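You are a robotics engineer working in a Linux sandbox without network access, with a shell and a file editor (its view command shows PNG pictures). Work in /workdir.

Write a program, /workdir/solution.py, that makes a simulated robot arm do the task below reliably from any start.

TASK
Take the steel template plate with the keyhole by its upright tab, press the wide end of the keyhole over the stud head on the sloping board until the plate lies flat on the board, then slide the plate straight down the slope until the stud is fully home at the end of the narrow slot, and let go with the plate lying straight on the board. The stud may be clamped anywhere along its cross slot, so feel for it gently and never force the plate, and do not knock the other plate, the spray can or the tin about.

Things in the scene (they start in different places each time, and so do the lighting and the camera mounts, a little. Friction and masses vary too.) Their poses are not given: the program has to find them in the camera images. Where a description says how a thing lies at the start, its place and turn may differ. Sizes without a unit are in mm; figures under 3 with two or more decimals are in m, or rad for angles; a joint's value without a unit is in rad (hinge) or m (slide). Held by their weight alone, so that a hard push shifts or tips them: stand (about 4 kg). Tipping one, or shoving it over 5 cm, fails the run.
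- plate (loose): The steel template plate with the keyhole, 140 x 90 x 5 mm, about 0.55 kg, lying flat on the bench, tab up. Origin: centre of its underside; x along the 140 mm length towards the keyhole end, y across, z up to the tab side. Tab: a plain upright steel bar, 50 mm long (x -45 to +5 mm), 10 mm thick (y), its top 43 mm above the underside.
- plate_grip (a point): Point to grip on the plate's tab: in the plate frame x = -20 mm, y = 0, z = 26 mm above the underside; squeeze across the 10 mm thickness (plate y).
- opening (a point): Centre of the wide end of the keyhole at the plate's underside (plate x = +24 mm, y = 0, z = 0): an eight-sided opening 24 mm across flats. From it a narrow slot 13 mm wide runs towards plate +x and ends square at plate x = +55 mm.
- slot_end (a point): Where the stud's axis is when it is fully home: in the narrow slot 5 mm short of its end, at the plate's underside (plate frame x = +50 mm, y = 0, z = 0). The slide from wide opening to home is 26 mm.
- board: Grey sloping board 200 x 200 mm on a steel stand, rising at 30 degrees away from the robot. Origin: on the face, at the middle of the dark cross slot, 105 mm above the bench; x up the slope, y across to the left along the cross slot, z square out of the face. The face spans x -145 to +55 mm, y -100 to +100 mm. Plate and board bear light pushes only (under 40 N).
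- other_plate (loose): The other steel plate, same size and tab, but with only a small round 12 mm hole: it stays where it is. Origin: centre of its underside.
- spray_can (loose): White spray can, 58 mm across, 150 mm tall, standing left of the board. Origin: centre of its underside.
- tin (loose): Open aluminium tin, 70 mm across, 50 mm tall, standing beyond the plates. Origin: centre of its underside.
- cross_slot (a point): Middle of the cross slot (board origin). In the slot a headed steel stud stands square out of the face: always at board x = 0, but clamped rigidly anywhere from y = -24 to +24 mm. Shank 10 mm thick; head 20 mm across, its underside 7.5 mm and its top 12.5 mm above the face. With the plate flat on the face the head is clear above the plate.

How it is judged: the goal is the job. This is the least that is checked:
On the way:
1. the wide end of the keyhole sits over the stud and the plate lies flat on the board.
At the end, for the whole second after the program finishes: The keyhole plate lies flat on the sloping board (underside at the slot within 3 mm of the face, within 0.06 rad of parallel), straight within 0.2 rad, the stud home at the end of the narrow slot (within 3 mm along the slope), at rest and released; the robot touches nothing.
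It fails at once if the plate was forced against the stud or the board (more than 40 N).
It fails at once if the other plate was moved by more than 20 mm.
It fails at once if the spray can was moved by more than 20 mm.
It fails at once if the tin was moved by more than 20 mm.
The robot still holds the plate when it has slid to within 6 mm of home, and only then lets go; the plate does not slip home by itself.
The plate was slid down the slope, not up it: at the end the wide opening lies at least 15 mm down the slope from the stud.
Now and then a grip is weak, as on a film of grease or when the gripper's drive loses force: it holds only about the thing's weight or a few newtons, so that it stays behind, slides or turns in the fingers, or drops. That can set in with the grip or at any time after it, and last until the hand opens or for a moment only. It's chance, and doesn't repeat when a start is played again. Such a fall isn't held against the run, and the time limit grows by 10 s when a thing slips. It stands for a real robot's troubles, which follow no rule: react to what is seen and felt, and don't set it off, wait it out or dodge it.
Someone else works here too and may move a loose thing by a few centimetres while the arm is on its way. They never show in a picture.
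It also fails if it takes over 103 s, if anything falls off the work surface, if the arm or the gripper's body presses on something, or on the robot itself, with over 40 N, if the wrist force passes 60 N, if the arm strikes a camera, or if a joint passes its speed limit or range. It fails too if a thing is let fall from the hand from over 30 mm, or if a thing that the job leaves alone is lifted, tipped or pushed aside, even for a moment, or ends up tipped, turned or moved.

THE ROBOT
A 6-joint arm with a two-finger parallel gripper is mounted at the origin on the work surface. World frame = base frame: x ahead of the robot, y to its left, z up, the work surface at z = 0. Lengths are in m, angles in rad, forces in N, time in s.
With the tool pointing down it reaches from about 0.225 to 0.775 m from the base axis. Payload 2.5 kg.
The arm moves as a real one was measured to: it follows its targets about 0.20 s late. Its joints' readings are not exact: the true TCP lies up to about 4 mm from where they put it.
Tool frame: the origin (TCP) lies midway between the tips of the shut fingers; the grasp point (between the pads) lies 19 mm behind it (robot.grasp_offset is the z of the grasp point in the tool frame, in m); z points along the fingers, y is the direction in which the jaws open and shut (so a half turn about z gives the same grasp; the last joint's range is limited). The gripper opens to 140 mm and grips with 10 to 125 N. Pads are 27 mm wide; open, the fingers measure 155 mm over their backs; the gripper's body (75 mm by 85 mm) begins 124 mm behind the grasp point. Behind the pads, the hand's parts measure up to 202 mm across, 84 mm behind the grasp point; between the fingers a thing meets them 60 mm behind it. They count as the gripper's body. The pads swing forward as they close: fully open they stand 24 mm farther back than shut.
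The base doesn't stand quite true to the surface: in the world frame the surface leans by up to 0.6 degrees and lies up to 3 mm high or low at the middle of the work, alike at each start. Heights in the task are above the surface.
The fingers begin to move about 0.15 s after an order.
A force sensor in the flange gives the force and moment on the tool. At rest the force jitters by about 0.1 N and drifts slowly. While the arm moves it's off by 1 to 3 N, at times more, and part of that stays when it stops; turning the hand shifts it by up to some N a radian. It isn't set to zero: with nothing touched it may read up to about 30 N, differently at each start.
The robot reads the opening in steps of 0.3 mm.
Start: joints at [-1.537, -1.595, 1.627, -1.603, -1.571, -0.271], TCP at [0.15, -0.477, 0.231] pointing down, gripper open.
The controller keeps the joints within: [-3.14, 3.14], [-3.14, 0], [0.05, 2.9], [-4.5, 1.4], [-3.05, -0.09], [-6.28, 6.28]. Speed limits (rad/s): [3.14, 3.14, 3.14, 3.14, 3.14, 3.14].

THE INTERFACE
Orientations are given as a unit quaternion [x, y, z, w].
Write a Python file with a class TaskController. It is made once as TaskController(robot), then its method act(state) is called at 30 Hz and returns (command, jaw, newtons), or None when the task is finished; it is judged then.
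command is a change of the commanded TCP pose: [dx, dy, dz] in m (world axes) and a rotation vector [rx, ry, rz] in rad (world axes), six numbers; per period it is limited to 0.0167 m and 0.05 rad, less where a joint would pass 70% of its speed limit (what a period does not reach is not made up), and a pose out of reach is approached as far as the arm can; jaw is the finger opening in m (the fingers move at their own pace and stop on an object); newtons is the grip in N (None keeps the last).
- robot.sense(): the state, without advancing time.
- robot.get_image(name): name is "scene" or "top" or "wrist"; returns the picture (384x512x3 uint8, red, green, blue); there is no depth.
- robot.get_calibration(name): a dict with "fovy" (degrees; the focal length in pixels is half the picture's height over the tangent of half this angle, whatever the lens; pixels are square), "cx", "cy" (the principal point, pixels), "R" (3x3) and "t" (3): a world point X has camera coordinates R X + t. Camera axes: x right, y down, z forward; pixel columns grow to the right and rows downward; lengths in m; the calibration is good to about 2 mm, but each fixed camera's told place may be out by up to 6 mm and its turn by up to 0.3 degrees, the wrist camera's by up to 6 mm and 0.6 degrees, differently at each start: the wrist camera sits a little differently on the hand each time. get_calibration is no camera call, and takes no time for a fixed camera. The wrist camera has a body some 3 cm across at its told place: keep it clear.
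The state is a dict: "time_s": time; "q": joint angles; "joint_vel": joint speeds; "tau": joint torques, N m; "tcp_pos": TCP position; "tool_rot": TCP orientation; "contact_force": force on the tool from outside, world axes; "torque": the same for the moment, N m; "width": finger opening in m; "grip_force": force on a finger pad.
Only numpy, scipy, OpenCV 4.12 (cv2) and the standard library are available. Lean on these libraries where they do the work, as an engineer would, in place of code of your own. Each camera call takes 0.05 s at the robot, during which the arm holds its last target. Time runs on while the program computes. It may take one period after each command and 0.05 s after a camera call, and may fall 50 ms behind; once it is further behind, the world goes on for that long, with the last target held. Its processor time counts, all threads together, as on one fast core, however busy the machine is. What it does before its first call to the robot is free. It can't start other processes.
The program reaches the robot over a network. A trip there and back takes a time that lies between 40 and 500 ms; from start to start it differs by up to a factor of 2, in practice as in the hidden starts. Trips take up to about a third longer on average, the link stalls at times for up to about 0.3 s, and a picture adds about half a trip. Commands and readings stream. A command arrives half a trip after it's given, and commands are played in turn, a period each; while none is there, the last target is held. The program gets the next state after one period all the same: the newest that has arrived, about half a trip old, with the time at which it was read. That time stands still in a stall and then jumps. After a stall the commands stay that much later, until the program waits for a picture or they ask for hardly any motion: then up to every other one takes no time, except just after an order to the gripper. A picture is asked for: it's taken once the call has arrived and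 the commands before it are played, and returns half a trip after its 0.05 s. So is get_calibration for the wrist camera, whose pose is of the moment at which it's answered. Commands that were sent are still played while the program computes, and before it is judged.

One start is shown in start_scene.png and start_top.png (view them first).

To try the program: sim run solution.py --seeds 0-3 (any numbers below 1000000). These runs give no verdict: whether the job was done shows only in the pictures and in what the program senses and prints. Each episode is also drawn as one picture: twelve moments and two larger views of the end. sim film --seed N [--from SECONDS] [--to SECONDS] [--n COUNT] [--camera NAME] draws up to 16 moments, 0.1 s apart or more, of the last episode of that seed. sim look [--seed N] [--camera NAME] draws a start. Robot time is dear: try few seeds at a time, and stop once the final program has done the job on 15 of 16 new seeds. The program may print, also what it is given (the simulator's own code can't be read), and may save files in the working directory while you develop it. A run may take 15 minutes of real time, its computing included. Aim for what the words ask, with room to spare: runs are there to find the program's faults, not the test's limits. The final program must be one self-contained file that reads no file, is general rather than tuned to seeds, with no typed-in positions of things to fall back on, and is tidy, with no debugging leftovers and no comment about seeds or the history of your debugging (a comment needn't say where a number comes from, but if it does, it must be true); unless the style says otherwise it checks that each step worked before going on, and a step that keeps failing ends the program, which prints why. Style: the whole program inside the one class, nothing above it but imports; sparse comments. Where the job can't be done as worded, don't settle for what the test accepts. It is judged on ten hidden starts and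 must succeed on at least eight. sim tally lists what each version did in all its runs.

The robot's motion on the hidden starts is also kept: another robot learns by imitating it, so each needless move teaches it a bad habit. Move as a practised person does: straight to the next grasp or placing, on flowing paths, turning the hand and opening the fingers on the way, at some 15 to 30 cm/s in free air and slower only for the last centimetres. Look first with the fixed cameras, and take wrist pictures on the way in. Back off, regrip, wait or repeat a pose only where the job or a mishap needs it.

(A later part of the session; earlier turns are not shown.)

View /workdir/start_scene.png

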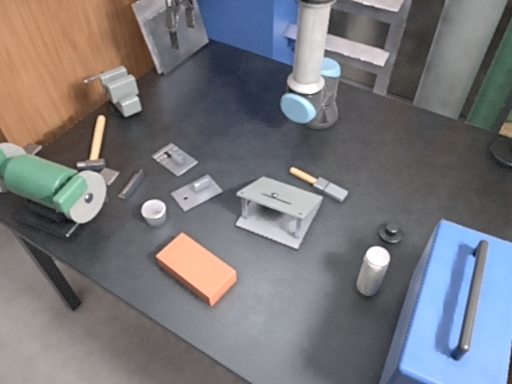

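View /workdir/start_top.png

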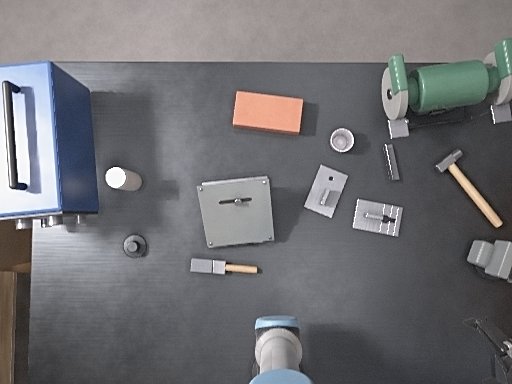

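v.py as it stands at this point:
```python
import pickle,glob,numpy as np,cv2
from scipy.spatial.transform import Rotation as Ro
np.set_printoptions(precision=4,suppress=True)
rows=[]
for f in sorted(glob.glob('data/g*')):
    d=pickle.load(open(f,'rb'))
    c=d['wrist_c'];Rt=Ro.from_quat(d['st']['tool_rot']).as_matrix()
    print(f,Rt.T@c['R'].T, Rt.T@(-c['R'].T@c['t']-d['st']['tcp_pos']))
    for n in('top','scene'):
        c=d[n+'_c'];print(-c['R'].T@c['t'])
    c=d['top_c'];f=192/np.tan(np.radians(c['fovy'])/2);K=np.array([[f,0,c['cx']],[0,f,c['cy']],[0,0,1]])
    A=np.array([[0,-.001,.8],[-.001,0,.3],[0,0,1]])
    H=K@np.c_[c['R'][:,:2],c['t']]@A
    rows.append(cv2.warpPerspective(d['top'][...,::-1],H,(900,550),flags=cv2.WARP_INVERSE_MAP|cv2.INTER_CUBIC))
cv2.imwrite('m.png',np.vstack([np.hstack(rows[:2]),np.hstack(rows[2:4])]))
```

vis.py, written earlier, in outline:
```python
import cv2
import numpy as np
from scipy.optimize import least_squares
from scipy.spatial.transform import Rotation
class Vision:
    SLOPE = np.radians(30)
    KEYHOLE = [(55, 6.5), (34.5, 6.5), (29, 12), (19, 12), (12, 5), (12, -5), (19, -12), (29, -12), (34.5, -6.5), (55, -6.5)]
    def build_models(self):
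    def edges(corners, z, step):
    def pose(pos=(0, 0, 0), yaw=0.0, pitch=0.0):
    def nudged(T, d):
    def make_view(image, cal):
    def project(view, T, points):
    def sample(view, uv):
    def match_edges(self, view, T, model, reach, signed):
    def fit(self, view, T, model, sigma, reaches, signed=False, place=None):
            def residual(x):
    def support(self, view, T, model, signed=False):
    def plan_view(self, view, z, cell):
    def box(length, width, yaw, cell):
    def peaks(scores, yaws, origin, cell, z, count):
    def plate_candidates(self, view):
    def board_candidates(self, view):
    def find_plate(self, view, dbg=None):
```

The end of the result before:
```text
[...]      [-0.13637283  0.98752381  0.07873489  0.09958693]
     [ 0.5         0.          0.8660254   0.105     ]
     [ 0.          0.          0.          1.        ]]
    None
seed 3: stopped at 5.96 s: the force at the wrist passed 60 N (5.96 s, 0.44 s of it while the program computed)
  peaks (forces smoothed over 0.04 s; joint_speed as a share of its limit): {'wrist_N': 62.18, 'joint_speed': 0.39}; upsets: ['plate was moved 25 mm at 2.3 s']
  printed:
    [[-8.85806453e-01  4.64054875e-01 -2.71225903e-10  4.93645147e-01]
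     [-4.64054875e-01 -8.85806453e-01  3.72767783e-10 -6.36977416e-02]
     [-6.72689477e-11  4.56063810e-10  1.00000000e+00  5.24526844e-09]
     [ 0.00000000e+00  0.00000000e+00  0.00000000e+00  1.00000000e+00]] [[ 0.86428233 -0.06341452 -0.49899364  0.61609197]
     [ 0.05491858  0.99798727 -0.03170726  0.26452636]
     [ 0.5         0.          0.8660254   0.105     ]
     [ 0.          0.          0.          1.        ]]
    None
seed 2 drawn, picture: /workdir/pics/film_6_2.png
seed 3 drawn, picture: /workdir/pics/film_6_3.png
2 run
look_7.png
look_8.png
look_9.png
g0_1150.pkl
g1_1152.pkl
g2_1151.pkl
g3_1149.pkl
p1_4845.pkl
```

```bash
cd /workdir; cat > v.py <<'E'
import pickle,glob,sys,numpy as np,cv2
from scipy.spatial.transform import Rotation as Ro
np.set_printoptions(precision=2,suppress=True,linewidth=200)
log,pics=pickle.load(open(sys.argv[1],'rb'))
ims=[cv2.resize(p[1][...,::-1],None,fx=1.5,fy=1.5,interpolation=cv2.INTER_CUBIC) for p in pics]
cv2.imwrite('m.png',np.vstack([np.hstack(ims[i:i+2]) for i in range(0,6,2)]))
for i,(s,c) in enumerate(log):
    if i%6==0 or i>len(log)-70 and i%2==0: print(i,round(s['time_s'],2),s['tcp_pos']*1e3,(c[:3,3]-s['tcp_pos'])*1e3,s['contact_force'],s['torque'],round(s['width']*1e3,1),round(s['grip_force'],1))
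E
python3 v.py data/p1_4845.pkl
```

View /workdir/m.png

```text
0 0.0 [ 150.06 -476.96  231.2 ] [0. 0. 0.] [-0.18 -1.39 -6.07] [ 0.03 -0.09  0.02] 140.0 0.0
6 0.67 [ 150.11 -476.94  231.19] [ 9.25  5.55 -0.81] [-0.1  -1.39 -6.25] [ 0.03 -0.1   0.01] 140.0 0.0
12 0.87 [ 154.06 -474.59  230.82] [30.88 18.51 -2.88] [-0.73 -2.55 -6.27] [-0.02 -0.03  0.02] 107.4 0.0
18 1.06 [ 170.35 -465.    229.29] [52.33 31.52 -5.65] [-1.3  -2.52 -5.65] [-0.01 -0.01  0.03] 59.4 0.0
24 1.26 [ 200.91 -447.09  226.15] [67.25 40.86 -8.93] [-1.2  -2.94 -6.34] [-0.01 -0.05  0.02] 40.0 0.0
30 1.46 [ 241.71 -423.07  221.02] [ 75.29  46.1  -12.64] [ 0.21 -1.63 -7.37] [-0.   -0.07  0.01] 40.0 0.0
36 1.67 [ 290.37 -394.22  213.24] [ 74.89  46.2  -16.25] [-1.77 -1.95 -6.67] [ 0.01 -0.09  0.05] 40.0 0.0
42 1.87 [ 338.71 -365.33  203.37] [ 71.03  44.01 -20.27] [-0.43 -2.97 -6.15] [ 0.01 -0.12  0.04] 40.0 0.0
48 2.06 [ 382.52 -338.9   191.72] [ 65.57  40.64 -24.71] [-0.34 -3.2  -7.03] [ 0.01 -0.13  0.03] 40.0 0.0
54 2.27 [ 425.18 -313.09  176.71] [ 53.78  33.42 -27.43] [-0.01 -2.76 -6.18] [-0.   -0.12  0.04] 40.0 0.0
60 2.47 [ 460.23 -291.75  160.03] [ 41.7   25.97 -29.26] [-1.26 -2.87 -6.56] [-0.01 -0.14  0.06] 40.0 0.0
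66 2.67 [ 487.85 -274.85  141.98] [ 29.67  18.52 -29.41] [-2.56 -2.51 -6.51] [-0.   -0.14  0.06] 40.0 0.0
72 2.87 [ 507.84 -262.53  123.58] [ 19.06  11.94 -27.61] [-2.29 -2.33 -5.87] [-0.02 -0.13  0.05] 40.0 0.0
78 3.05 [ 520.1  -254.93  107.42] [ 11.62   7.33 -25.01] [-1.9  -3.45 -5.59] [-0.   -0.1   0.06] 40.0 0.0
84 3.27 [ 528.57 -249.63   90.66] [  5.12   3.27 -17.36] [-2.29 -3.01 -5.95] [-0.05 -0.1   0.05] 40.0 0.0
90 3.45 [ 532.09 -247.37   79.72] [ 2.08  1.32 -9.72] [-2.69 -2.29 -6.09] [-0.04 -0.09  0.06] 40.0 0.0
96 3.67 [ 533.73 -246.27   72.16] [ 0.45  0.22 -2.16] [-2.2  -3.15 -5.75] [-0.03 -0.08  0.06] 40.0 0.0
102 3.87 [ 534.09 -246.07   70.32] [ 0.08  0.03 -0.32] [-2.33 -2.81 -5.29] [-0.06 -0.07  0.04] 40.0 0.0
108 4.56 [ 534.17 -246.05   69.99] [ 0.    0.   -5.71] [-2.28 -2.72 -5.21] [-0.04 -0.06  0.04] 40.0 0.0
114 4.76 [ 534.24 -246.1    67.79] [ -0.06   0.05 -17.15] [-1.96 -2.64 -5.69] [-0.05 -0.06  0.04] 40.0 0.0
120 4.97 [ 534.26 -246.11   58.25] [ -0.08   0.06 -23.89] [-2.54 -2.88 -5.7 ] [-0.05 -0.06  0.05] 40.0 0.0
126 5.17 [ 534.25 -246.11   43.83] [ -0.08   0.07 -23.11] [-2.45 -3.   -6.29] [-0.06 -0.07  0.06] 40.0 0.0
132 5.36 [ 534.21 -246.08   29.39] [ -0.04   0.03 -14.39] [-2.64 -2.41 -6.  ] [-0.05 -0.07  0.06] 40.0 0.0
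138 5.56 [ 534.14 -246.03   18.82] [ 0.03 -0.01 -3.82] [-2.89 -2.16 -5.68] [-0.04 -0.07  0.04] 40.0 0.0
144 5.75 [ 534.14 -246.02   15.62] [ 0.04 -0.02 -0.62] [-2.23 -3.27 -5.76] [-0.05 -0.07  0.04] 40.0 0.0
150 5.95 [ 534.17 -246.04   15.09] [ 0.01 -0.   -0.09] [-2.73 -2.06 -4.97] [-0.33 -0.29  0.07] 39.2 1.3
156 6.16 [ 534.43 -246.24   15.39] [-0.25  0.19 -0.39] [-2.35 -2.09 -1.45] [ 0.03 -0.01  0.07] 8.2 52.3
162 6.37 [ 534.43 -246.23   15.39] [-0.26  0.19 -0.39] [-2.14 -2.24 -1.3 ] [0.03 0.   0.07] 8.2 52.3
168 6.56 [ 534.43 -246.24   15.39] [-0.26  0.19 -0.39] [-2.15 -2.29 -1.48] [0.03 0.01 0.07] 8.2 52.3
174 6.75 [ 534.44 -246.24   15.4 ] [-0.26  0.19 -0.4 ] [-2.21 -2.27 -1.42] [0.03 0.01 0.06] 8.2 52.3
180 7.31 [ 534.43 -246.23   15.39] [-0.26  0.19  1.67] [-2.11 -2.02 -1.14] [0.03 0.01 0.07] 8.2 52.3
186 7.51 [ 534.05 -245.96   15.57] [-0.15  0.53 16.74] [ -2.27  -2.59 -12.22] [-0.03 -0.06  0.05] 8.2 51.2
192 7.71 [ 533.63 -245.51   23.59] [-1.34  3.65 35.27] [ -2.34  -2.95 -12.75] [-0.04 -0.11  0.04] 8.2 51.2
198 7.91 [ 532.91 -243.68   43.85] [-5.07 11.73 47.71] [ -2.7   -3.52 -11.65] [ 0.03 -0.11  0.04] 8.2 51.2
204 8.08 [ 530.76 -238.72   68.1 ] [-11.52  25.92  57.1 ] [ -2.16  -2.64 -11.08] [ 0.09 -0.08  0.04] 8.2 51.2
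210 8.31 [ 524.29 -223.89  104.8 ] [-18.39  40.83  50.41] [ -1.48  -2.59 -12.14] [ 0.22 -0.03  0.05] 8.2 51.2
216 8.51 [ 513.9  -200.3   136.97] [-25.83  56.92  41.2 ] [ -1.21  -3.3  -11.43] [0.38 0.06 0.04] 8.2 51.2
222 8.71 [ 498.89 -166.33  164.2 ] [-31.91  69.93  27.87] [ -0.06  -3.14 -12.14] [0.55 0.22 0.04] 8.2 51.2
228 8.91 [ 479.9  -123.51  183.57] [-35.44  77.26  12.8 ] [ -1.35  -2.53 -10.22] [0.72 0.41 0.04] 8.2 51.2
234 9.1 [459.28 -77.23 193.31] [-36.62  79.53  -1.57] [ -0.7   -2.35 -10.32] [0.82 0.66 0.04] 8.2 51.2
240 9.31 [436.2  -25.77 194.07] [-32.63  70.57 -14.11] [  0.2   -1.18 -10.2 ] [0.93 0.89 0.03] 8.2 51.2
246 9.51 [415.51  19.99 186.37] [-26.86  58.04 -23.  ] [ -1.04  -2.11 -11.1 ] [0.94 1.15 0.04] 8.2 51.2
252 9.62 [405.56  41.86 179.48] [-27.06  58.78 -34.78] [ -1.03  -0.84 -11.02] [0.93 1.27 0.04] 8.2 51.2
258 9.89 [387.35  80.88 160.  ] [-14.56  32.49 -33.34] [ -0.43  -0.67 -10.94] [ 0.77  1.45 -0.01] 8.2 51.2
264 10.1 [379.38  98.59 145.08] [ -8.98  20.09 -33.31] [ -0.23  -0.39 -10.81] [0.73 1.61 0.01] 8.2 51.2
270 10.31 [373.31 111.72 127.13] [ -3.48   8.21 -24.96] [ -0.1    0.05 -11.14] [0.65 1.75 0.02] 8.2 51.2
276 10.5 [370.51 117.54 112.92] [ -0.7    2.45 -13.46] [ -1.25   0.65 -10.52] [ 0.54  1.81 -0.01] 8.2 51.2
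282 10.7 [369.47 119.52 103.02] [ 0.34  0.47 -3.56] [ -0.1    1.42 -10.98] [ 0.43  1.87 -0.01] 8.2 51.2
288 11.24 [369.27 120.01  98.73] [ 0.73 -0.05  0.79] [ -0.84   0.15 -10.35] [ 0.4   1.84 -0.01] 8.2 51.2
294 11.44 [369.32 120.01  98.72] [ 8.85 -1.35  3.5 ] [ -1.05  -0.16 -10.72] [ 0.41  1.87 -0.02] 8.2 51.2
300 11.64 [372.89 119.47  99.92] [21.52 -3.4   7.67] [ -1.57   1.02 -11.32] [ 0.41  1.92 -0.02] 8.2 51.2
306 11.84 [384.54 117.65 103.84] [28.8  -4.6  10.01] [ -1.04   0.42 -11.22] [ 0.42  1.89 -0.02] 8.2 51.2
312 12.04 [401.07 115.03 109.35] [28.51 -4.56  9.86] [ -1.16   0.53 -11.06] [ 0.4   1.85 -0.01] 8.2 51.2
318 12.24 [418.62 112.21 115.14] [19.12 -3.05  6.77] [ -0.45   0.34 -11.42] [ 0.39  1.78 -0.03] 8.2 51.2
324 12.45 [432.08 110.02 119.5 ] [ 5.86 -0.89  2.47] [ -0.53   0.57 -10.67] [ 0.39  1.73 -0.02] 8.2 51.2
330 12.65 [436.52 109.29 120.88] [ 1.42 -0.16  1.09] [ -1.33   0.22 -10.74] [ 0.4   1.8  -0.02] 8.2 51.2
336 13.17 [437.39 109.17 121.18] [-4.07  0.7  -2.11] [ -1.42   0.36 -10.38] [ 0.4   1.83 -0.01] 8.2 51.2
342 13.38 [435.89 109.41 120.25] [-16.51   2.68  -9.97] [ -0.83  -0.13 -10.62] [ 0.38  1.73 -0.02] 8.2 51.2
348 13.58 [427.25 110.79 114.83] [-24.63   3.98 -15.1 ] [ -0.63  -0.17 -11.08] [ 0.39  1.76 -0.  ] 8.2 51.2
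354 13.78 [412.46 113.18 105.55] [-22.67   3.63 -13.9 ] [ -0.45   0.27 -10.79] [ 0.4   1.83 -0.02] 8.2 51.2
360 13.99 [396.87 115.68  95.74] [-10.11   1.61  -6.  ] [ -1.41   0.69 -10.95] [ 0.41  1.89 -0.02] 8.2 51.2
366 14.19 [388.43 117.01  90.42] [-1.68  0.29 -0.68] [ -1.06   0.65 -10.38] [ 0.41  1.91 -0.01] 8.2 51.2
372 14.39 [386.54 117.27  89.21] [0.22 0.02 0.53] [ -0.7    0.52 -10.52] [0.41 1.85 0.  ] 8.2 51.2
378 14.58 [386.26 117.31  89.03] [ 0.5  -0.02  0.71] [ -0.71   0.84 -10.89] [ 0.4   1.85 -0.01] 8.2 51.2
384 14.79 [386.21 117.32  88.99] [ 0.61 -0.04  0.63] [ -0.78   0.29 -10.65] [ 0.41  1.84 -0.  ] 8.2 51.2
390 14.98 [386.22 117.31  88.96] [ 0.8  -0.06  0.31] [ -0.77   0.73 -10.48] [ 0.39  1.84 -0.01] 8.2 51.2
396 15.18 [386.35 117.28  88.74] [ 0.86 -0.06  0.19] [ -1.02   1.16 -10.98] [ 0.39  1.84 -0.02] 8.2 51.2
402 15.38 [386.54 117.26  88.41] [ 0.87 -0.08  0.18] [ -0.79   1.17 -10.72] [ 0.39  1.82 -0.02] 8.2 51.2
408 15.58 [386.74 117.23  88.06] [ 0.88 -0.08  0.18] [ -0.83   1.03 -10.26] [ 0.41  1.84 -0.02] 8.2 51.2
414 15.78 [386.93 117.2   87.71] [ 0.88 -0.08  0.18] [ -0.85   1.01 -10.27] [ 0.39  1.83 -0.02] 8.2 51.2
420 15.98 [387.13 117.17  87.37] [ 0.87 -0.08  0.17] [ -0.83   1.11 -10.38] [ 0.4   1.83 -0.02] 8.2 51.2
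426 16.18 [387.33 117.14  87.03] [ 0.87 -0.08  0.17] [ -0.93   0.74 -10.22] [ 0.4   1.84 -0.  ] 8.2 51.2
432 16.38 [387.52 117.11  86.7 ] [ 0.88 -0.08  0.16] [ -0.65   0.64 -11.  ] [ 0.4   1.84 -0.02] 8.2 51.2
438 16.58 [387.72 117.07  86.33] [ 0.88 -0.07  0.17] [ -0.84   0.92 -10.27] [ 0.4   1.83 -0.01] 8.2 51.2
444 16.78 [387.92 117.05  85.99] [ 0.87 -0.08  0.17] [ -1.04   0.29 -10.67] [ 0.4   1.84 -0.01] 8.2 51.2
450 16.98 [388.1  117.01  85.65] [ 0.89 -0.08  0.16] [ -0.86   0.36 -10.63] [ 0.4   1.84 -0.01] 8.2 51.2
456 17.18 [388.23 116.99  85.44] [ 0.96 -0.09  0.03] [ -1.4    0.4  -10.87] [ 0.4   1.83 -0.02] 8.2 51.2
462 17.38 [388.4  116.97  85.14] [ 0.99 -0.1  -0.02] [ -1.24   0.71 -10.88] [ 0.41  1.83 -0.02] 8.2 51.2
468 17.58 [388.59 116.93  84.8 ] [ 0.99 -0.09 -0.02] [ -1.06   0.31 -10.68] [ 0.4   1.84 -0.02] 8.2 51.2
474 17.79 [388.8  116.91  84.45] [ 0.98 -0.1  -0.02] [ -1.18   0.38 -10.65] [ 0.4   1.84 -0.02] 8.2 51.2
480 17.99 [388.99 116.87  84.09] [ 0.99 -0.1  -0.01] [ -1.31   0.52 -10.58] [ 0.4   1.83 -0.02] 8.2 51.2
486 18.19 [389.19 116.84  83.75] [ 0.99 -0.09 -0.02] [ -0.54   0.47 -10.49] [ 0.41  1.84 -0.02] 8.2 51.2
492 18.38 [389.38 116.81  83.42] [ 1.   -0.1  -0.03] [ -0.61   0.52 -10.17] [ 0.38  1.82 -0.02] 8.2 51.2
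498 18.58 [389.58 116.78  83.07] [ 1.   -0.09 -0.03] [ -1.24   0.96 -10.29] [ 0.4   1.83 -0.03] 8.2 51.2
504 18.78 [389.77 116.75  82.72] [ 1.   -0.1  -0.03] [ -0.87   0.96 -10.45] [ 0.39  1.84 -0.01] 8.2 51.2
510 18.97 [389.95 116.72  82.41] [ 1.02 -0.1  -0.06] [ -0.92   1.39 -10.55] [ 0.4   1.84 -0.03] 8.2 51.2
516 19.19 [390.17 116.68  82.01] [ 0.99 -0.09 -0.01] [ -1.08   1.07 -10.6 ] [ 0.4   1.83 -0.02] 8.2 51.2
522 19.38 [390.35 116.66  81.72] [ 1.02 -0.1  -0.07] [ -0.76   0.82 -10.89] [ 0.41  1.83 -0.02] 8.2 51.2
528 19.58 [390.53 116.63  81.39] [ 1.03 -0.1  -0.08] [ -1.32   1.21 -10.63] [ 0.39  1.83 -0.03] 8.2 51.2
534 19.79 [390.74 116.6   81.04] [ 1.02 -0.1  -0.07] [ -1.06   1.13 -10.48] [ 0.4   1.84 -0.02] 8.2 51.2
540 19.98 [390.92 116.57  80.71] [ 1.03 -0.1  -0.09] [ -1.07   1.03 -10.88] [ 0.4   1.83 -0.03] 8.2 51.2
546 20.18 [391.12 116.53  80.36] [ 1.03 -0.1  -0.09] [ -1.62   1.03 -10.86] [ 0.4   1.84 -0.01] 8.2 51.2
552 20.39 [391.33 116.5   80.  ] [ 1.02 -0.1  -0.07] [ -1.29   0.96 -11.15] [ 0.4   1.83 -0.02] 8.2 51.2
558 20.58 [391.51 116.47  79.66] [ 1.04 -0.1  -0.08] [ -1.03   0.66 -11.07] [ 0.4   1.83 -0.02] 8.2 51.2
564 20.79 [391.72 116.44  79.31] [ 1.02 -0.1  -0.08] [ -1.08   1.02 -11.06] [ 0.4   1.82 -0.02] 8.2 51.2
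570 20.99 [391.92 116.4   78.96] [ 1.03 -0.1  -0.07] [ -1.28   0.58 -11.21] [ 0.41  1.83 -0.02] 8.2 51.2
576 21.18 [392.1  116.37  78.65] [ 1.04 -0.1  -0.11] [ -1.22   1.06 -10.61] [ 0.4   1.83 -0.02] 8.2 51.2
582 21.38 [392.3  116.34  78.28] [ 1.03 -0.1  -0.09] [ -0.94   0.95 -11.08] [ 0.41  1.83 -0.01] 8.2 51.2
588 21.59 [392.51 116.31  77.93] [ 1.02 -0.1  -0.08] [ -1.15   0.53 -10.62] [ 0.4   1.83 -0.02] 8.2 51.2
594 21.79 [392.71 116.28  77.58] [ 1.02 -0.1  -0.08] [ -1.1    0.8  -10.46] [ 0.4   1.83 -0.01] 8.2 51.2
600 21.98 [392.9  116.25  77.24] [ 1.04 -0.1  -0.09] [ -0.75   0.28 -10.74] [ 0.41  1.84 -0.01] 8.2 51.2
606 22.19 [393.1  116.22  76.88] [ 1.03 -0.1  -0.08] [ -1.16   0.57 -10.74] [ 0.41  1.84 -0.02] 8.2 51.2
612 22.38 [393.29 116.19  76.55] [ 1.04 -0.1  -0.09] [ -0.3    0.47 -10.23] [ 0.4   1.83 -0.01] 8.2 51.2
618 22.58 [393.49 116.16  76.21] [ 1.03 -0.1  -0.1 ] [ -0.86   0.1  -10.63] [0.4  1.83 0.  ] 8.2 51.2
624 22.79 [393.69 116.12  75.84] [ 1.03 -0.1  -0.08] [ -1.26  -0.14 -10.43] [ 0.41  1.84 -0.01] 8.2 51.2
630 22.98 [393.88 116.09  75.51] [ 1.04 -0.1  -0.09] [ -1.02   0.69 -10.54] [ 0.41  1.83 -0.01] 8.2 51.2
636 23.18 [394.08 116.06  75.17] [ 1.04 -0.1  -0.09] [ -0.94   0.53 -10.17] [ 0.41  1.83 -0.01] 8.2 51.2
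642 23.38 [394.28 116.03  74.83] [ 1.04 -0.1  -0.1 ] [ -1.15   0.64 -10.36] [ 0.4   1.84 -0.02] 8.2 51.2
648 23.58 [394.47 115.99  74.48] [ 1.04 -0.1  -0.1 ] [ -1.19   0.1  -10.18] [ 0.39  1.84 -0.02] 8.2 51.2
654 23.78 [394.67 115.96  74.13] [ 1.04 -0.1  -0.09] [ -1.45   0.31 -10.05] [ 0.4   1.83 -0.03] 8.2 51.2
660 23.98 [394.87 115.93  73.78] [ 1.04 -0.1  -0.09] [ -1.6    0.38 -10.08] [ 0.39  1.84 -0.02] 8.2 51.2
666 24.19 [395.07 115.9   73.42] [ 1.03 -0.1  -0.08] [-0.85  0.47 -9.99] [ 0.38  1.84 -0.01] 8.2 51.2
672 24.39 [395.27 115.87  73.07] [ 1.03 -0.1  -0.08] [ -0.88   0.35 -10.36] [0.39 1.83 0.  ] 8.2 51.2
678 24.59 [395.47 115.84  72.73] [ 1.03 -0.1  -0.08] [-0.75  0.3  -9.93] [ 0.4   1.84 -0.02] 8.2 51.2
684 24.79 [395.66 115.81  72.38] [ 1.03 -0.1  -0.08] [ -0.94   0.19 -10.07] [ 0.4   1.84 -0.01] 8.2 51.2
690 24.98 [395.85 115.78  72.05] [ 1.04 -0.1  -0.1 ] [ -0.91   0.05 -10.07] [ 0.4   1.85 -0.02] 8.2 51.2
696 25.18 [396.05 115.75  71.7 ] [ 1.04 -0.1  -0.09] [ -0.66   0.54 -10.52] [ 0.4   1.83 -0.01] 8.2 51.2
702 25.39 [396.25 115.71  71.34] [ 1.04 -0.1  -0.08] [ -0.88   0.64 -10.63] [ 0.39  1.83 -0.01] 8.2 51.2
708 25.58 [396.44 115.69  71.01] [ 1.05 -0.11 -0.09] [ -1.03   0.49 -10.27] [ 0.39  1.84 -0.  ] 8.2 51.2
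714 25.79 [396.65 115.65  70.65] [ 1.03 -0.1  -0.08] [ -1.42   0.38 -10.47] [ 0.4   1.85 -0.02] 8.2 51.2
720 25.98 [396.84 115.62  70.32] [ 1.04 -0.1  -0.1 ] [ -0.93   0.47 -10.54] [ 0.39  1.83 -0.02] 8.2 51.2
722 26.06 [396.91 115.61  70.19] [ 1.04 -0.1  -0.08] [ -0.84   0.75 -10.52] [ 0.4   1.84 -0.01] 8.2 51.2
724 26.12 [396.97 115.6   70.09] [ 1.04 -0.11 -0.1 ] [ -0.78   0.12 -10.29] [ 0.4   1.84 -0.  ] 8.2 51.2
726 26.18 [397.04 115.59  69.97] [ 1.04 -0.1  -0.09] [ -1.08   0.25 -10.44] [ 0.4   1.84 -0.  ] 8.2 51.2
728 26.26 [397.11 115.58  69.85] [ 1.03 -0.1  -0.09] [ -0.8    0.2  -10.55] [ 0.41  1.83 -0.01] 8.2 51.2
730 26.32 [397.18 115.57  69.73] [ 1.03 -0.1  -0.09] [ -1.33   0.44 -10.5 ] [ 0.41  1.83 -0.02] 8.2 51.2
732 26.39 [397.24 115.55  69.61] [ 1.04 -0.1  -0.08] [ -1.05   0.09 -10.73] [ 0.41  1.83 -0.02] 8.2 51.2
734 26.45 [397.3  115.54  69.52] [ 1.04 -0.1  -0.1 ] [ -1.14  -0.05 -10.74] [ 0.41  1.83 -0.01] 8.2 51.2
736 26.52 [397.37 115.54  69.4 ] [ 1.04 -0.1  -0.1 ] [ -1.02   0.22 -11.01] [ 0.41  1.83 -0.02] 8.2 51.2
738 26.59 [397.44 115.53  69.27] [ 1.04 -0.1  -0.09] [ -1.1    0.04 -10.64] [ 0.41  1.83 -0.01] 8.2 51.2
740 26.65 [397.49 115.52  69.17] [ 1.05 -0.1  -0.1 ] [ -1.21  -0.23 -10.66] [ 0.4   1.83 -0.02] 8.2 51.2
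742 26.73 [397.57 115.51  69.04] [ 1.04 -0.11 -0.09] [ -1.7   -0.34 -10.88] [ 0.42  1.83 -0.01] 8.2 51.2
744 26.79 [397.63 115.49  68.92] [ 1.04 -0.1  -0.08] [ -1.49  -0.24 -10.53] [ 0.41  1.84 -0.01] 8.2 51.2
746 26.85 [397.69 115.49  68.82] [ 1.05 -0.1  -0.1 ] [ -0.86  -0.32 -10.35] [ 0.41  1.84 -0.01] 8.2 51.2
748 26.93 [397.77 115.47  68.69] [ 1.04 -0.1  -0.08] [ -1.62  -0.03 -10.27] [0.4  1.84 0.01] 8.2 51.2
750 26.99 [397.85 115.47  68.6 ] [ 1.02 -0.11 -0.11] [-2.26  0.29 -9.95] [ 0.42  1.83 -0.01] 8.2 51.3
752 27.06 [397.94 115.47  68.52] [ 0.99 -0.12 -0.15] [-2.29  0.05 -9.36] [ 0.42  1.82 -0.01] 8.2 51.4
754 27.12 [398.04 115.45  68.46] [ 0.96 -0.11 -0.2 ] [-3.1  -0.08 -8.72] [ 0.39  1.85 -0.02] 8.2 51.5
756 27.18 [398.14 115.45  68.42] [ 0.86 -0.11 -0.16] [-3.91  0.06 -7.19] [ 0.38  1.92 -0.02] 8.2 51.7
758 27.26 [398.27 115.45  68.38] [ 0.73 -0.11 -0.12] [-6.93  0.29 -3.96] [ 0.38  2.18 -0.06] 8.2 52.1
760 27.32 [398.42 115.48  68.43] [ 0.58 -0.14 -0.16] [-10.66   0.51   0.25] [ 0.43  2.55 -0.07] 8.2 52.8
762 27.38 [398.56 115.5   68.47] [ 0.44 -0.17 -0.21] [-11.23   1.14   0.97] [ 0.43  2.58 -0.07] 8.2 53.0
764 27.45 [398.69 115.51  68.46] [ 0.31 -0.17 -0.2 ] [-11.21   1.05   2.19] [ 0.47  2.49 -0.07] 8.2 53.1
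766 27.52 [398.83 115.52  68.45] [ 0.17 -0.18 -0.19] [-11.21   0.61   2.87] [ 0.48  2.41 -0.05] 8.2 53.2
768 27.59 [398.93 115.52  68.5 ] [ 0.07 -0.18 -0.23] [-11.61   1.03   3.84] [ 0.48  2.35 -0.06] 8.2 53.2
770 27.64 [398.97 115.52  68.49] [ 0.03 -0.18 -0.23] [-11.19   1.28   4.19] [ 0.48  2.31 -0.07] 8.2 53.3
772 27.72 [399.01 115.52  68.49] [-0.01 -0.18 -0.23] [-11.32   1.39   4.52] [ 0.47  2.32 -0.07] 8.2 53.3
774 27.78 [399.03 115.51  68.49] [-0.03 -0.17 -0.23] [-11.4    1.24   4.48] [ 0.48  2.3  -0.08] 8.2 53.3
776 27.84 [399.03 115.51  68.49] [-0.03 -0.18 -0.23] [-11.5    1.49   3.99] [ 0.49  2.3  -0.07] 8.2 53.3
778 27.9 [399.03 115.51  68.48] [-0.03 -0.18 -0.22] [-11.39   1.06   4.25] [ 0.49  2.3  -0.07] 8.2 53.3
780 27.99 [399.04 115.51  68.49] [-0.04 -0.18 -0.22] [-11.56   1.66   4.4 ] [ 0.49  2.31 -0.07] 8.2 53.3
782 28.05 [399.04 115.51  68.49] [-0.04 -0.18 -0.22] [-11.86   1.33   4.07] [ 0.48  2.31 -0.07] 8.2 53.3
784 28.12 [399.04 115.51  68.49] [-0.04 -0.18 -0.22] [-11.5    1.19   4.21] [ 0.48  2.31 -0.06] 8.2 53.3
786 28.18 [399.04 115.51  68.49] [-0.04 -0.18 -0.22] [-11.5    1.18   4.61] [ 0.47  2.33 -0.06] 8.2 53.3
788 28.25 [399.04 115.51  68.49] [-0.04 -0.18 -0.23] [-11.35   0.84   4.23] [ 0.48  2.33 -0.06] 8.2 53.3
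790 28.32 [399.04 115.51  68.49] [-0.04 -0.18 -0.22] [-11.52   1.33   4.48] [ 0.47  2.31 -0.07] 8.2 53.3
```

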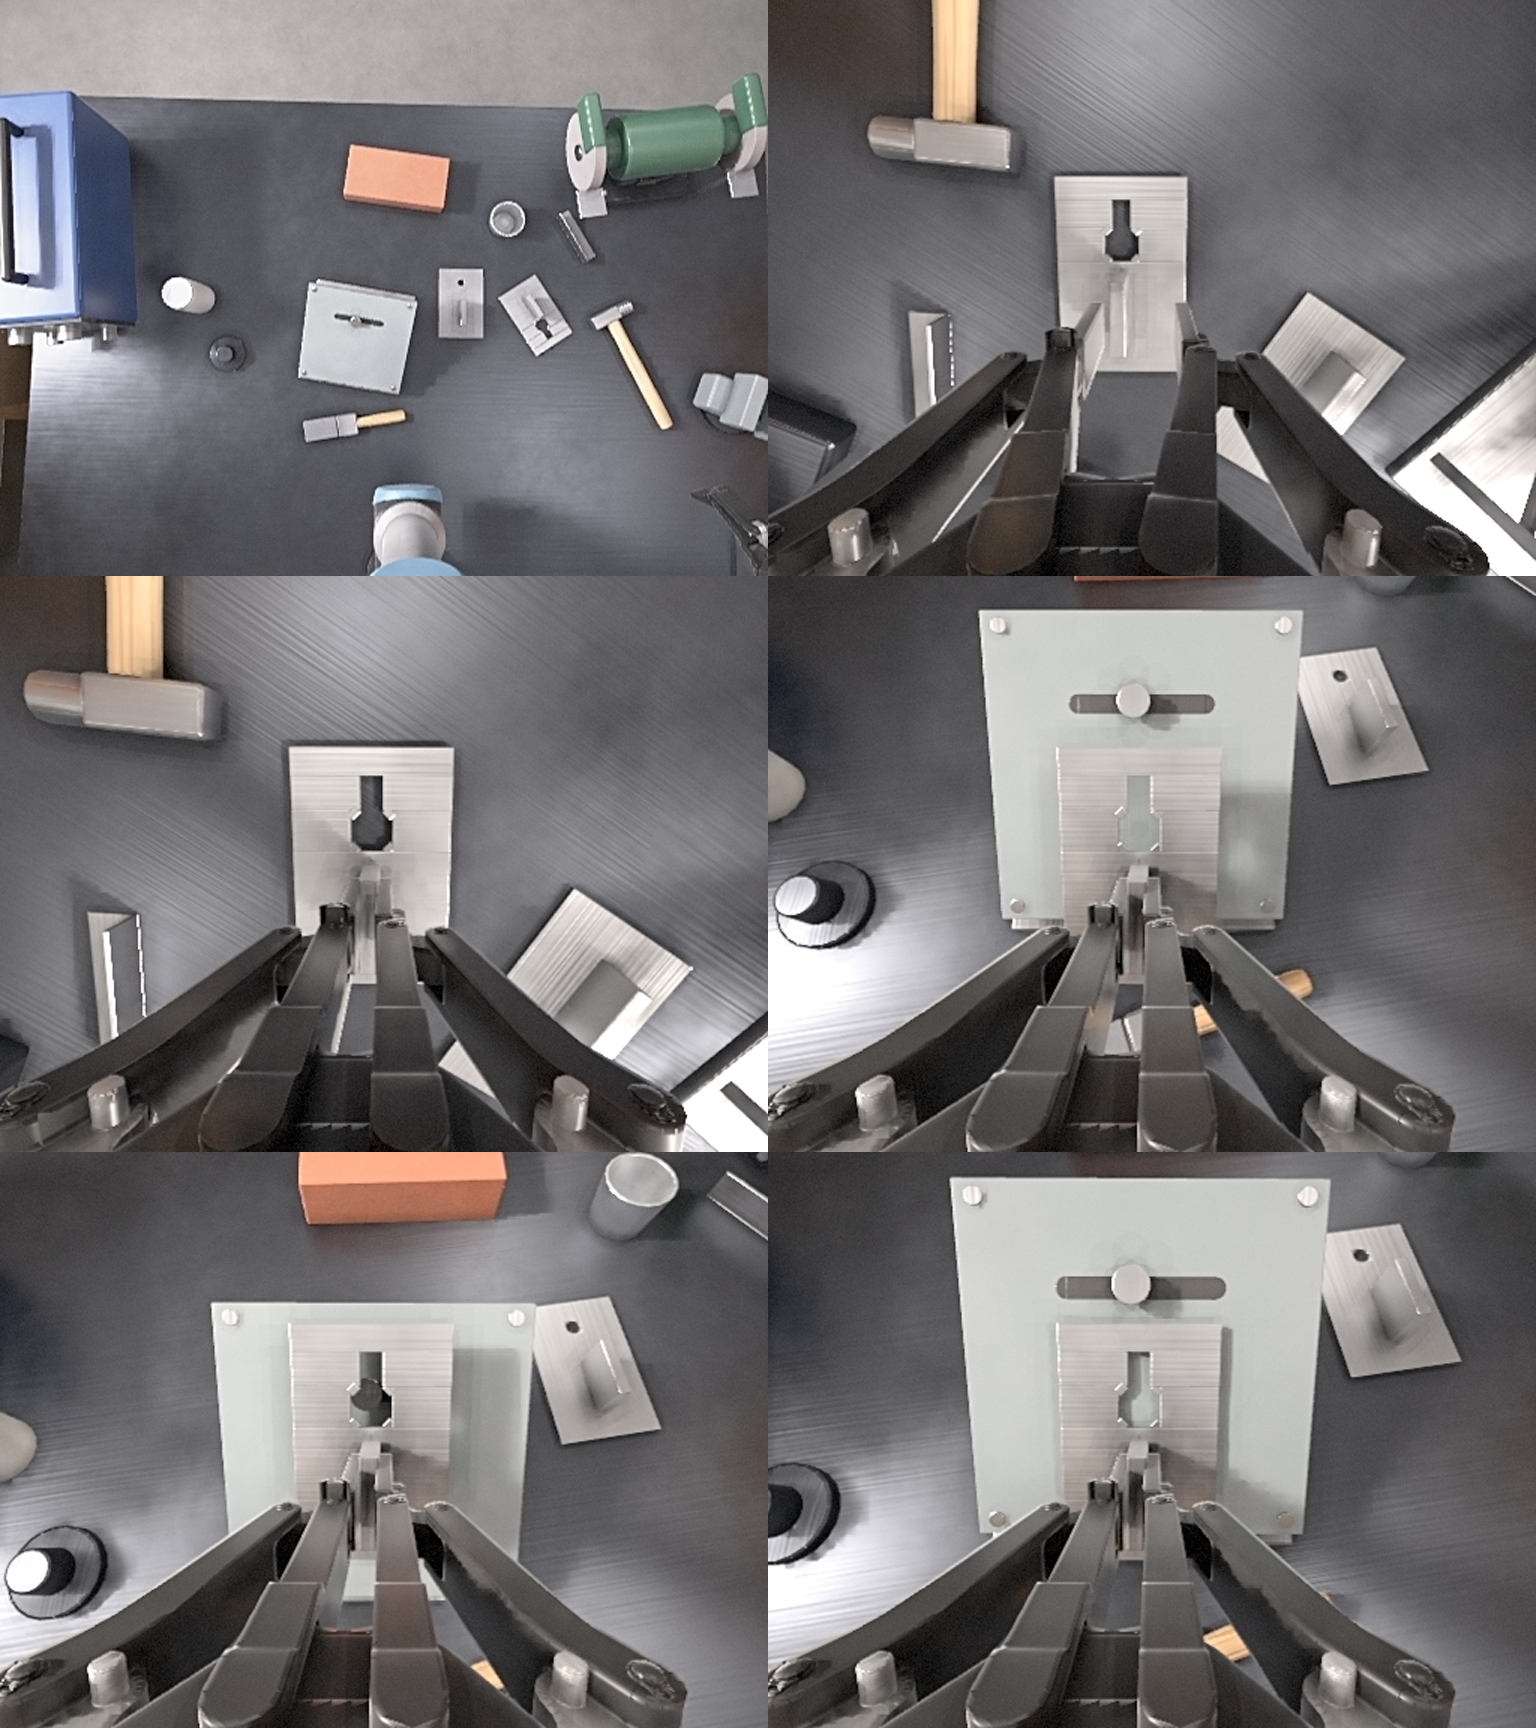

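```bash
cd /workdir; cat > t2.py <<'E'
import pickle,glob,time
from vis import *
np.set_printoptions(precision=2,suppress=True,linewidth=200)
V=Vision();V.build_models()
log,pics=pickle.load(open('data/p1_4845.pkl','rb'))
vs=[V.make_view(p[1],p[2]) for p in pics]
def d(T): return np.r_[T[:3,3]*1e3,Rotation.from_matrix(T[:3,:3]).as_euler('ZYX',degrees=True)]
def hand(st):
    T=np.eye(4);T[:3,:3]=Rotation.from_quat(st['tool_rot']).as_matrix()@np.diag([1,-1,-1]);T[:3,3]=st['tcp_pos'];return T
H=[hand(p[3]) for p in pics]
B=V.find_board(vs[0]);print(d(B))
out=[]
def draw(i,T,m):
    o=cv2.resize(pics[i][1][...,::-1],None,fx=4,fy=4,interpolation=cv2.INTER_CUBIC)
    for u in V.project(vs[i],T,m[:,:3]): cv2.circle(o,tuple((u*4+1.5).round().astype(int)),1,(0,0,255),-1)
    out.append(o[:950,520:1520])
vis=lambda i,T,m:m[V.project(vs[i],T,m[:,:3])[:,1]<212]
for i in (3,4,5):
    m=vis(i,B,V.board_edges if i!=4 else V.face)
    T=V.fit(vs[i],B,m,[.01,.01,.01,.02,.02,.05],[14,8,4,2,2]);print(i,d(T),V.support(vs[i],T,m))
    _,_,o,w=V.match_edges(vs[i],T,m,2,False);print(o)
    if i==3:draw(i,T,m);B=T
G=V.pose([.02,0,-.015])
for i in (2,3,4,5):
    T=H[i]@G;m=vis(i,T,V.plate_edges)
    T=V.fit(vs[i],T,m,[.01,.01,.01,.01,.01,.05],[10,4,2,2] if i==2 else [2,2],signed=i==2);print(i,d(np.linalg.inv(H[i])@T),V.support(vs[i],T,m),d(np.linalg.inv(B)@T))
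    if i==2:G=np.linalg.inv(H[i])@T;print(V.match_edges(vs[i],T,m,2,True)[2])
    draw(i,T,m)
cv2.imwrite('m.png',np.vstack([np.hstack(out[:2]),np.hstack(out[2:4])]))
print(np.linalg.norm(hand(log[0][0])[:3,3]))
E
python3 t2.py
```

View /workdir/m.png

```text
[497.79  99.59 105.    -9.06 -30.     0.  ]
3 [489.83  98.05 107.31  -9.21 -30.     0.14] 0.9137238
[ 0.05  0.22 -0.08  0.03  0.33 -0.16  0.06  0.12 -0.13  0.14  0.12 -0.05  0.26 -0.27  0.08 -0.2  -0.02  0.03 -0.14  0.18 -0.11  0.12 -0.02  0.06 -0.07  0.07  0.05  0.12 -0.1   0.   -0.09 -0.02 -0.02
 -0.06 -0.05 -0.08 -0.05 -0.   -0.11  0.09 -0.02  0.03 -0.13 -0.13  0.14  0.31  0.23  0.26  0.02 -0.    0.05  0.04  0.03  0.08  0.07  0.05 -0.12 -0.13 -0.07 -0.1  -0.07 -0.09 -0.08 -0.07 -0.05 -0.03
  0.01 -0.02 -0.03  0.03  0.02 -0.03  0.05  0.38  0.37  0.39  0.4   0.5   0.31  0.33  0.32  0.36  0.28  0.35  0.53  0.26  1.97 -0.12  0.1   1.14 -1.19  0.31  0.29  0.28  0.34  0.36  0.3   0.3   0.31
  0.61  0.6   0.57  0.55  0.55  0.56  0.55  0.73 -1.49  1.13  1.44 -1.65  0.53 -0.22 -0.7   0.57  0.58  0.56  0.6   0.62  0.6   0.61  0.6   0.6   0.6   0.61]
4 [490.17  97.8  107.47  -9.36 -30.     0.22] 1.0
[-0.07  0.18 -0.21 -0.05  0.21 -0.13  0.03  0.15 -0.16  0.11 -0.18 -0.03  0.16 -0.02 -0.01  0.01  0.08 -0.05  0.01 -0.04  0.09 -0.1   0.7  -0.09  0.03 -0.1  -0.12 -0.07  0.03  0.    0.01  0.02  0.05
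  0.01  0.04 -0.07 -0.03 -0.01  0.    0.04  0.05  0.04  0.07  0.12  0.14 -0.21 -0.13 -0.06 -0.03 -0.02 -0.02]
5 [490.22  97.69 107.11  -9.43 -30.04   0.08] 0.7875892
[ 0.07  0.14  0.26  0.2   0.13 -0.09 -0.06  0.03  0.19  0.08 -0.14 -0.11  0.07  0.14 -0.12 -0.16  0.07  0.18 -0.18 -0.02 -0.04  0.04 -0.13  0.02 -0.02 -0.03 -0.07 -0.02  0.06 -0.04  0.02  0.02  0.23
 -0.18  0.05 -0.08 -0.16  0.39  0.33  0.29 -0.15 -0.1   0.05 -0.09 -0.08 -0.04 -0.01  0.03  0.02 -0.1  -0.01 -0.01 -0.    0.03  0.1  -0.18 -0.1  -0.07 -0.04  0.02  0.02  0.1  -0.15 -0.1  -0.05  0.33
  0.35  0.37  0.45  0.46  0.47  0.6   0.52  0.58  0.6   0.76  0.58  0.87 -0.67  0.17  0.32  1.69 -1.1   0.36  0.36  0.34  0.43  0.38  0.33  0.4   0.45  0.89  0.89  0.91  0.92  0.95  0.95  0.95  1.03
  0.1   0.47 -0.17 -0.17 -0.19  0.08 -0.29  1.    0.81  0.9   0.94  0.97  0.96  0.98  0.99  1.01  1.02  1.05]
2 [ 19.89  -2.45 -11.03  -0.23   0.11  -0.06] 0.6309162 [  20.27 -344.65 -129.76 -133.69  -21.69  -21.12]
[-2.5   0.17  0.15  0.1   0.01  0.34  0.37  0.19  0.07 -0.16  0.18  0.11 -0.02 -0.18 -0.37 -0.02 -0.03 -0.18 -0.3  -0.34 -0.08 -0.01 -0.45 -0.38 -0.26 -0.08  0.08  0.2   0.05 -0.21 -0.08  0.01  0.05
 -0.04  0.04  0.09  0.21 -2.5  -0.37 -1.64  1.39  1.62 -2.5  -0.56 -2.5  -1.23  0.18 -0.02 -0.21 -0.45 -0.18 -2.5   1.    1.04 -1.92 -0.93 -0.26 -1.51 -2.5  -2.5  -0.49 -0.51 -0.49 -0.5  -0.49 -0.49
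  2.09 -2.5  -0.48  1.38 -2.   -0.6  -2.5  -0.27  1.6  -1.5  -2.5  -2.5  -2.   -1.3  -1.42 -1.59  0.4  -2.21 -2.17 -1.5   1.59 -0.33  0.59 -0.19  1.61  0.92 -1.49  2.1  -2.5  -0.37 -0.17 -0.18 -0.17
 -0.2  -0.12 -2.    1.02  1.87  0.62 -2.3  -2.17 -2.5  -2.5  -2.5  -2.5 ]
3 [ 19.66  -1.95 -11.47  -0.21   0.13  -0.12] 0.53209287 [-90.75   0.57  42.32  -0.08   0.24  -0.2 ]
4 [ 21.34  -2.   -11.49  -0.3    0.08  -0.1 ] 0.6651566 [-18.12   0.71  27.24  -0.16   0.2   -0.17]
5 [ 20.51  -1.88 -11.29  -0.36   0.08  -0.08] 0.52515244 [-78.92   0.89   1.29  -0.22   0.05  -0.11]
0.5508732778319106
```

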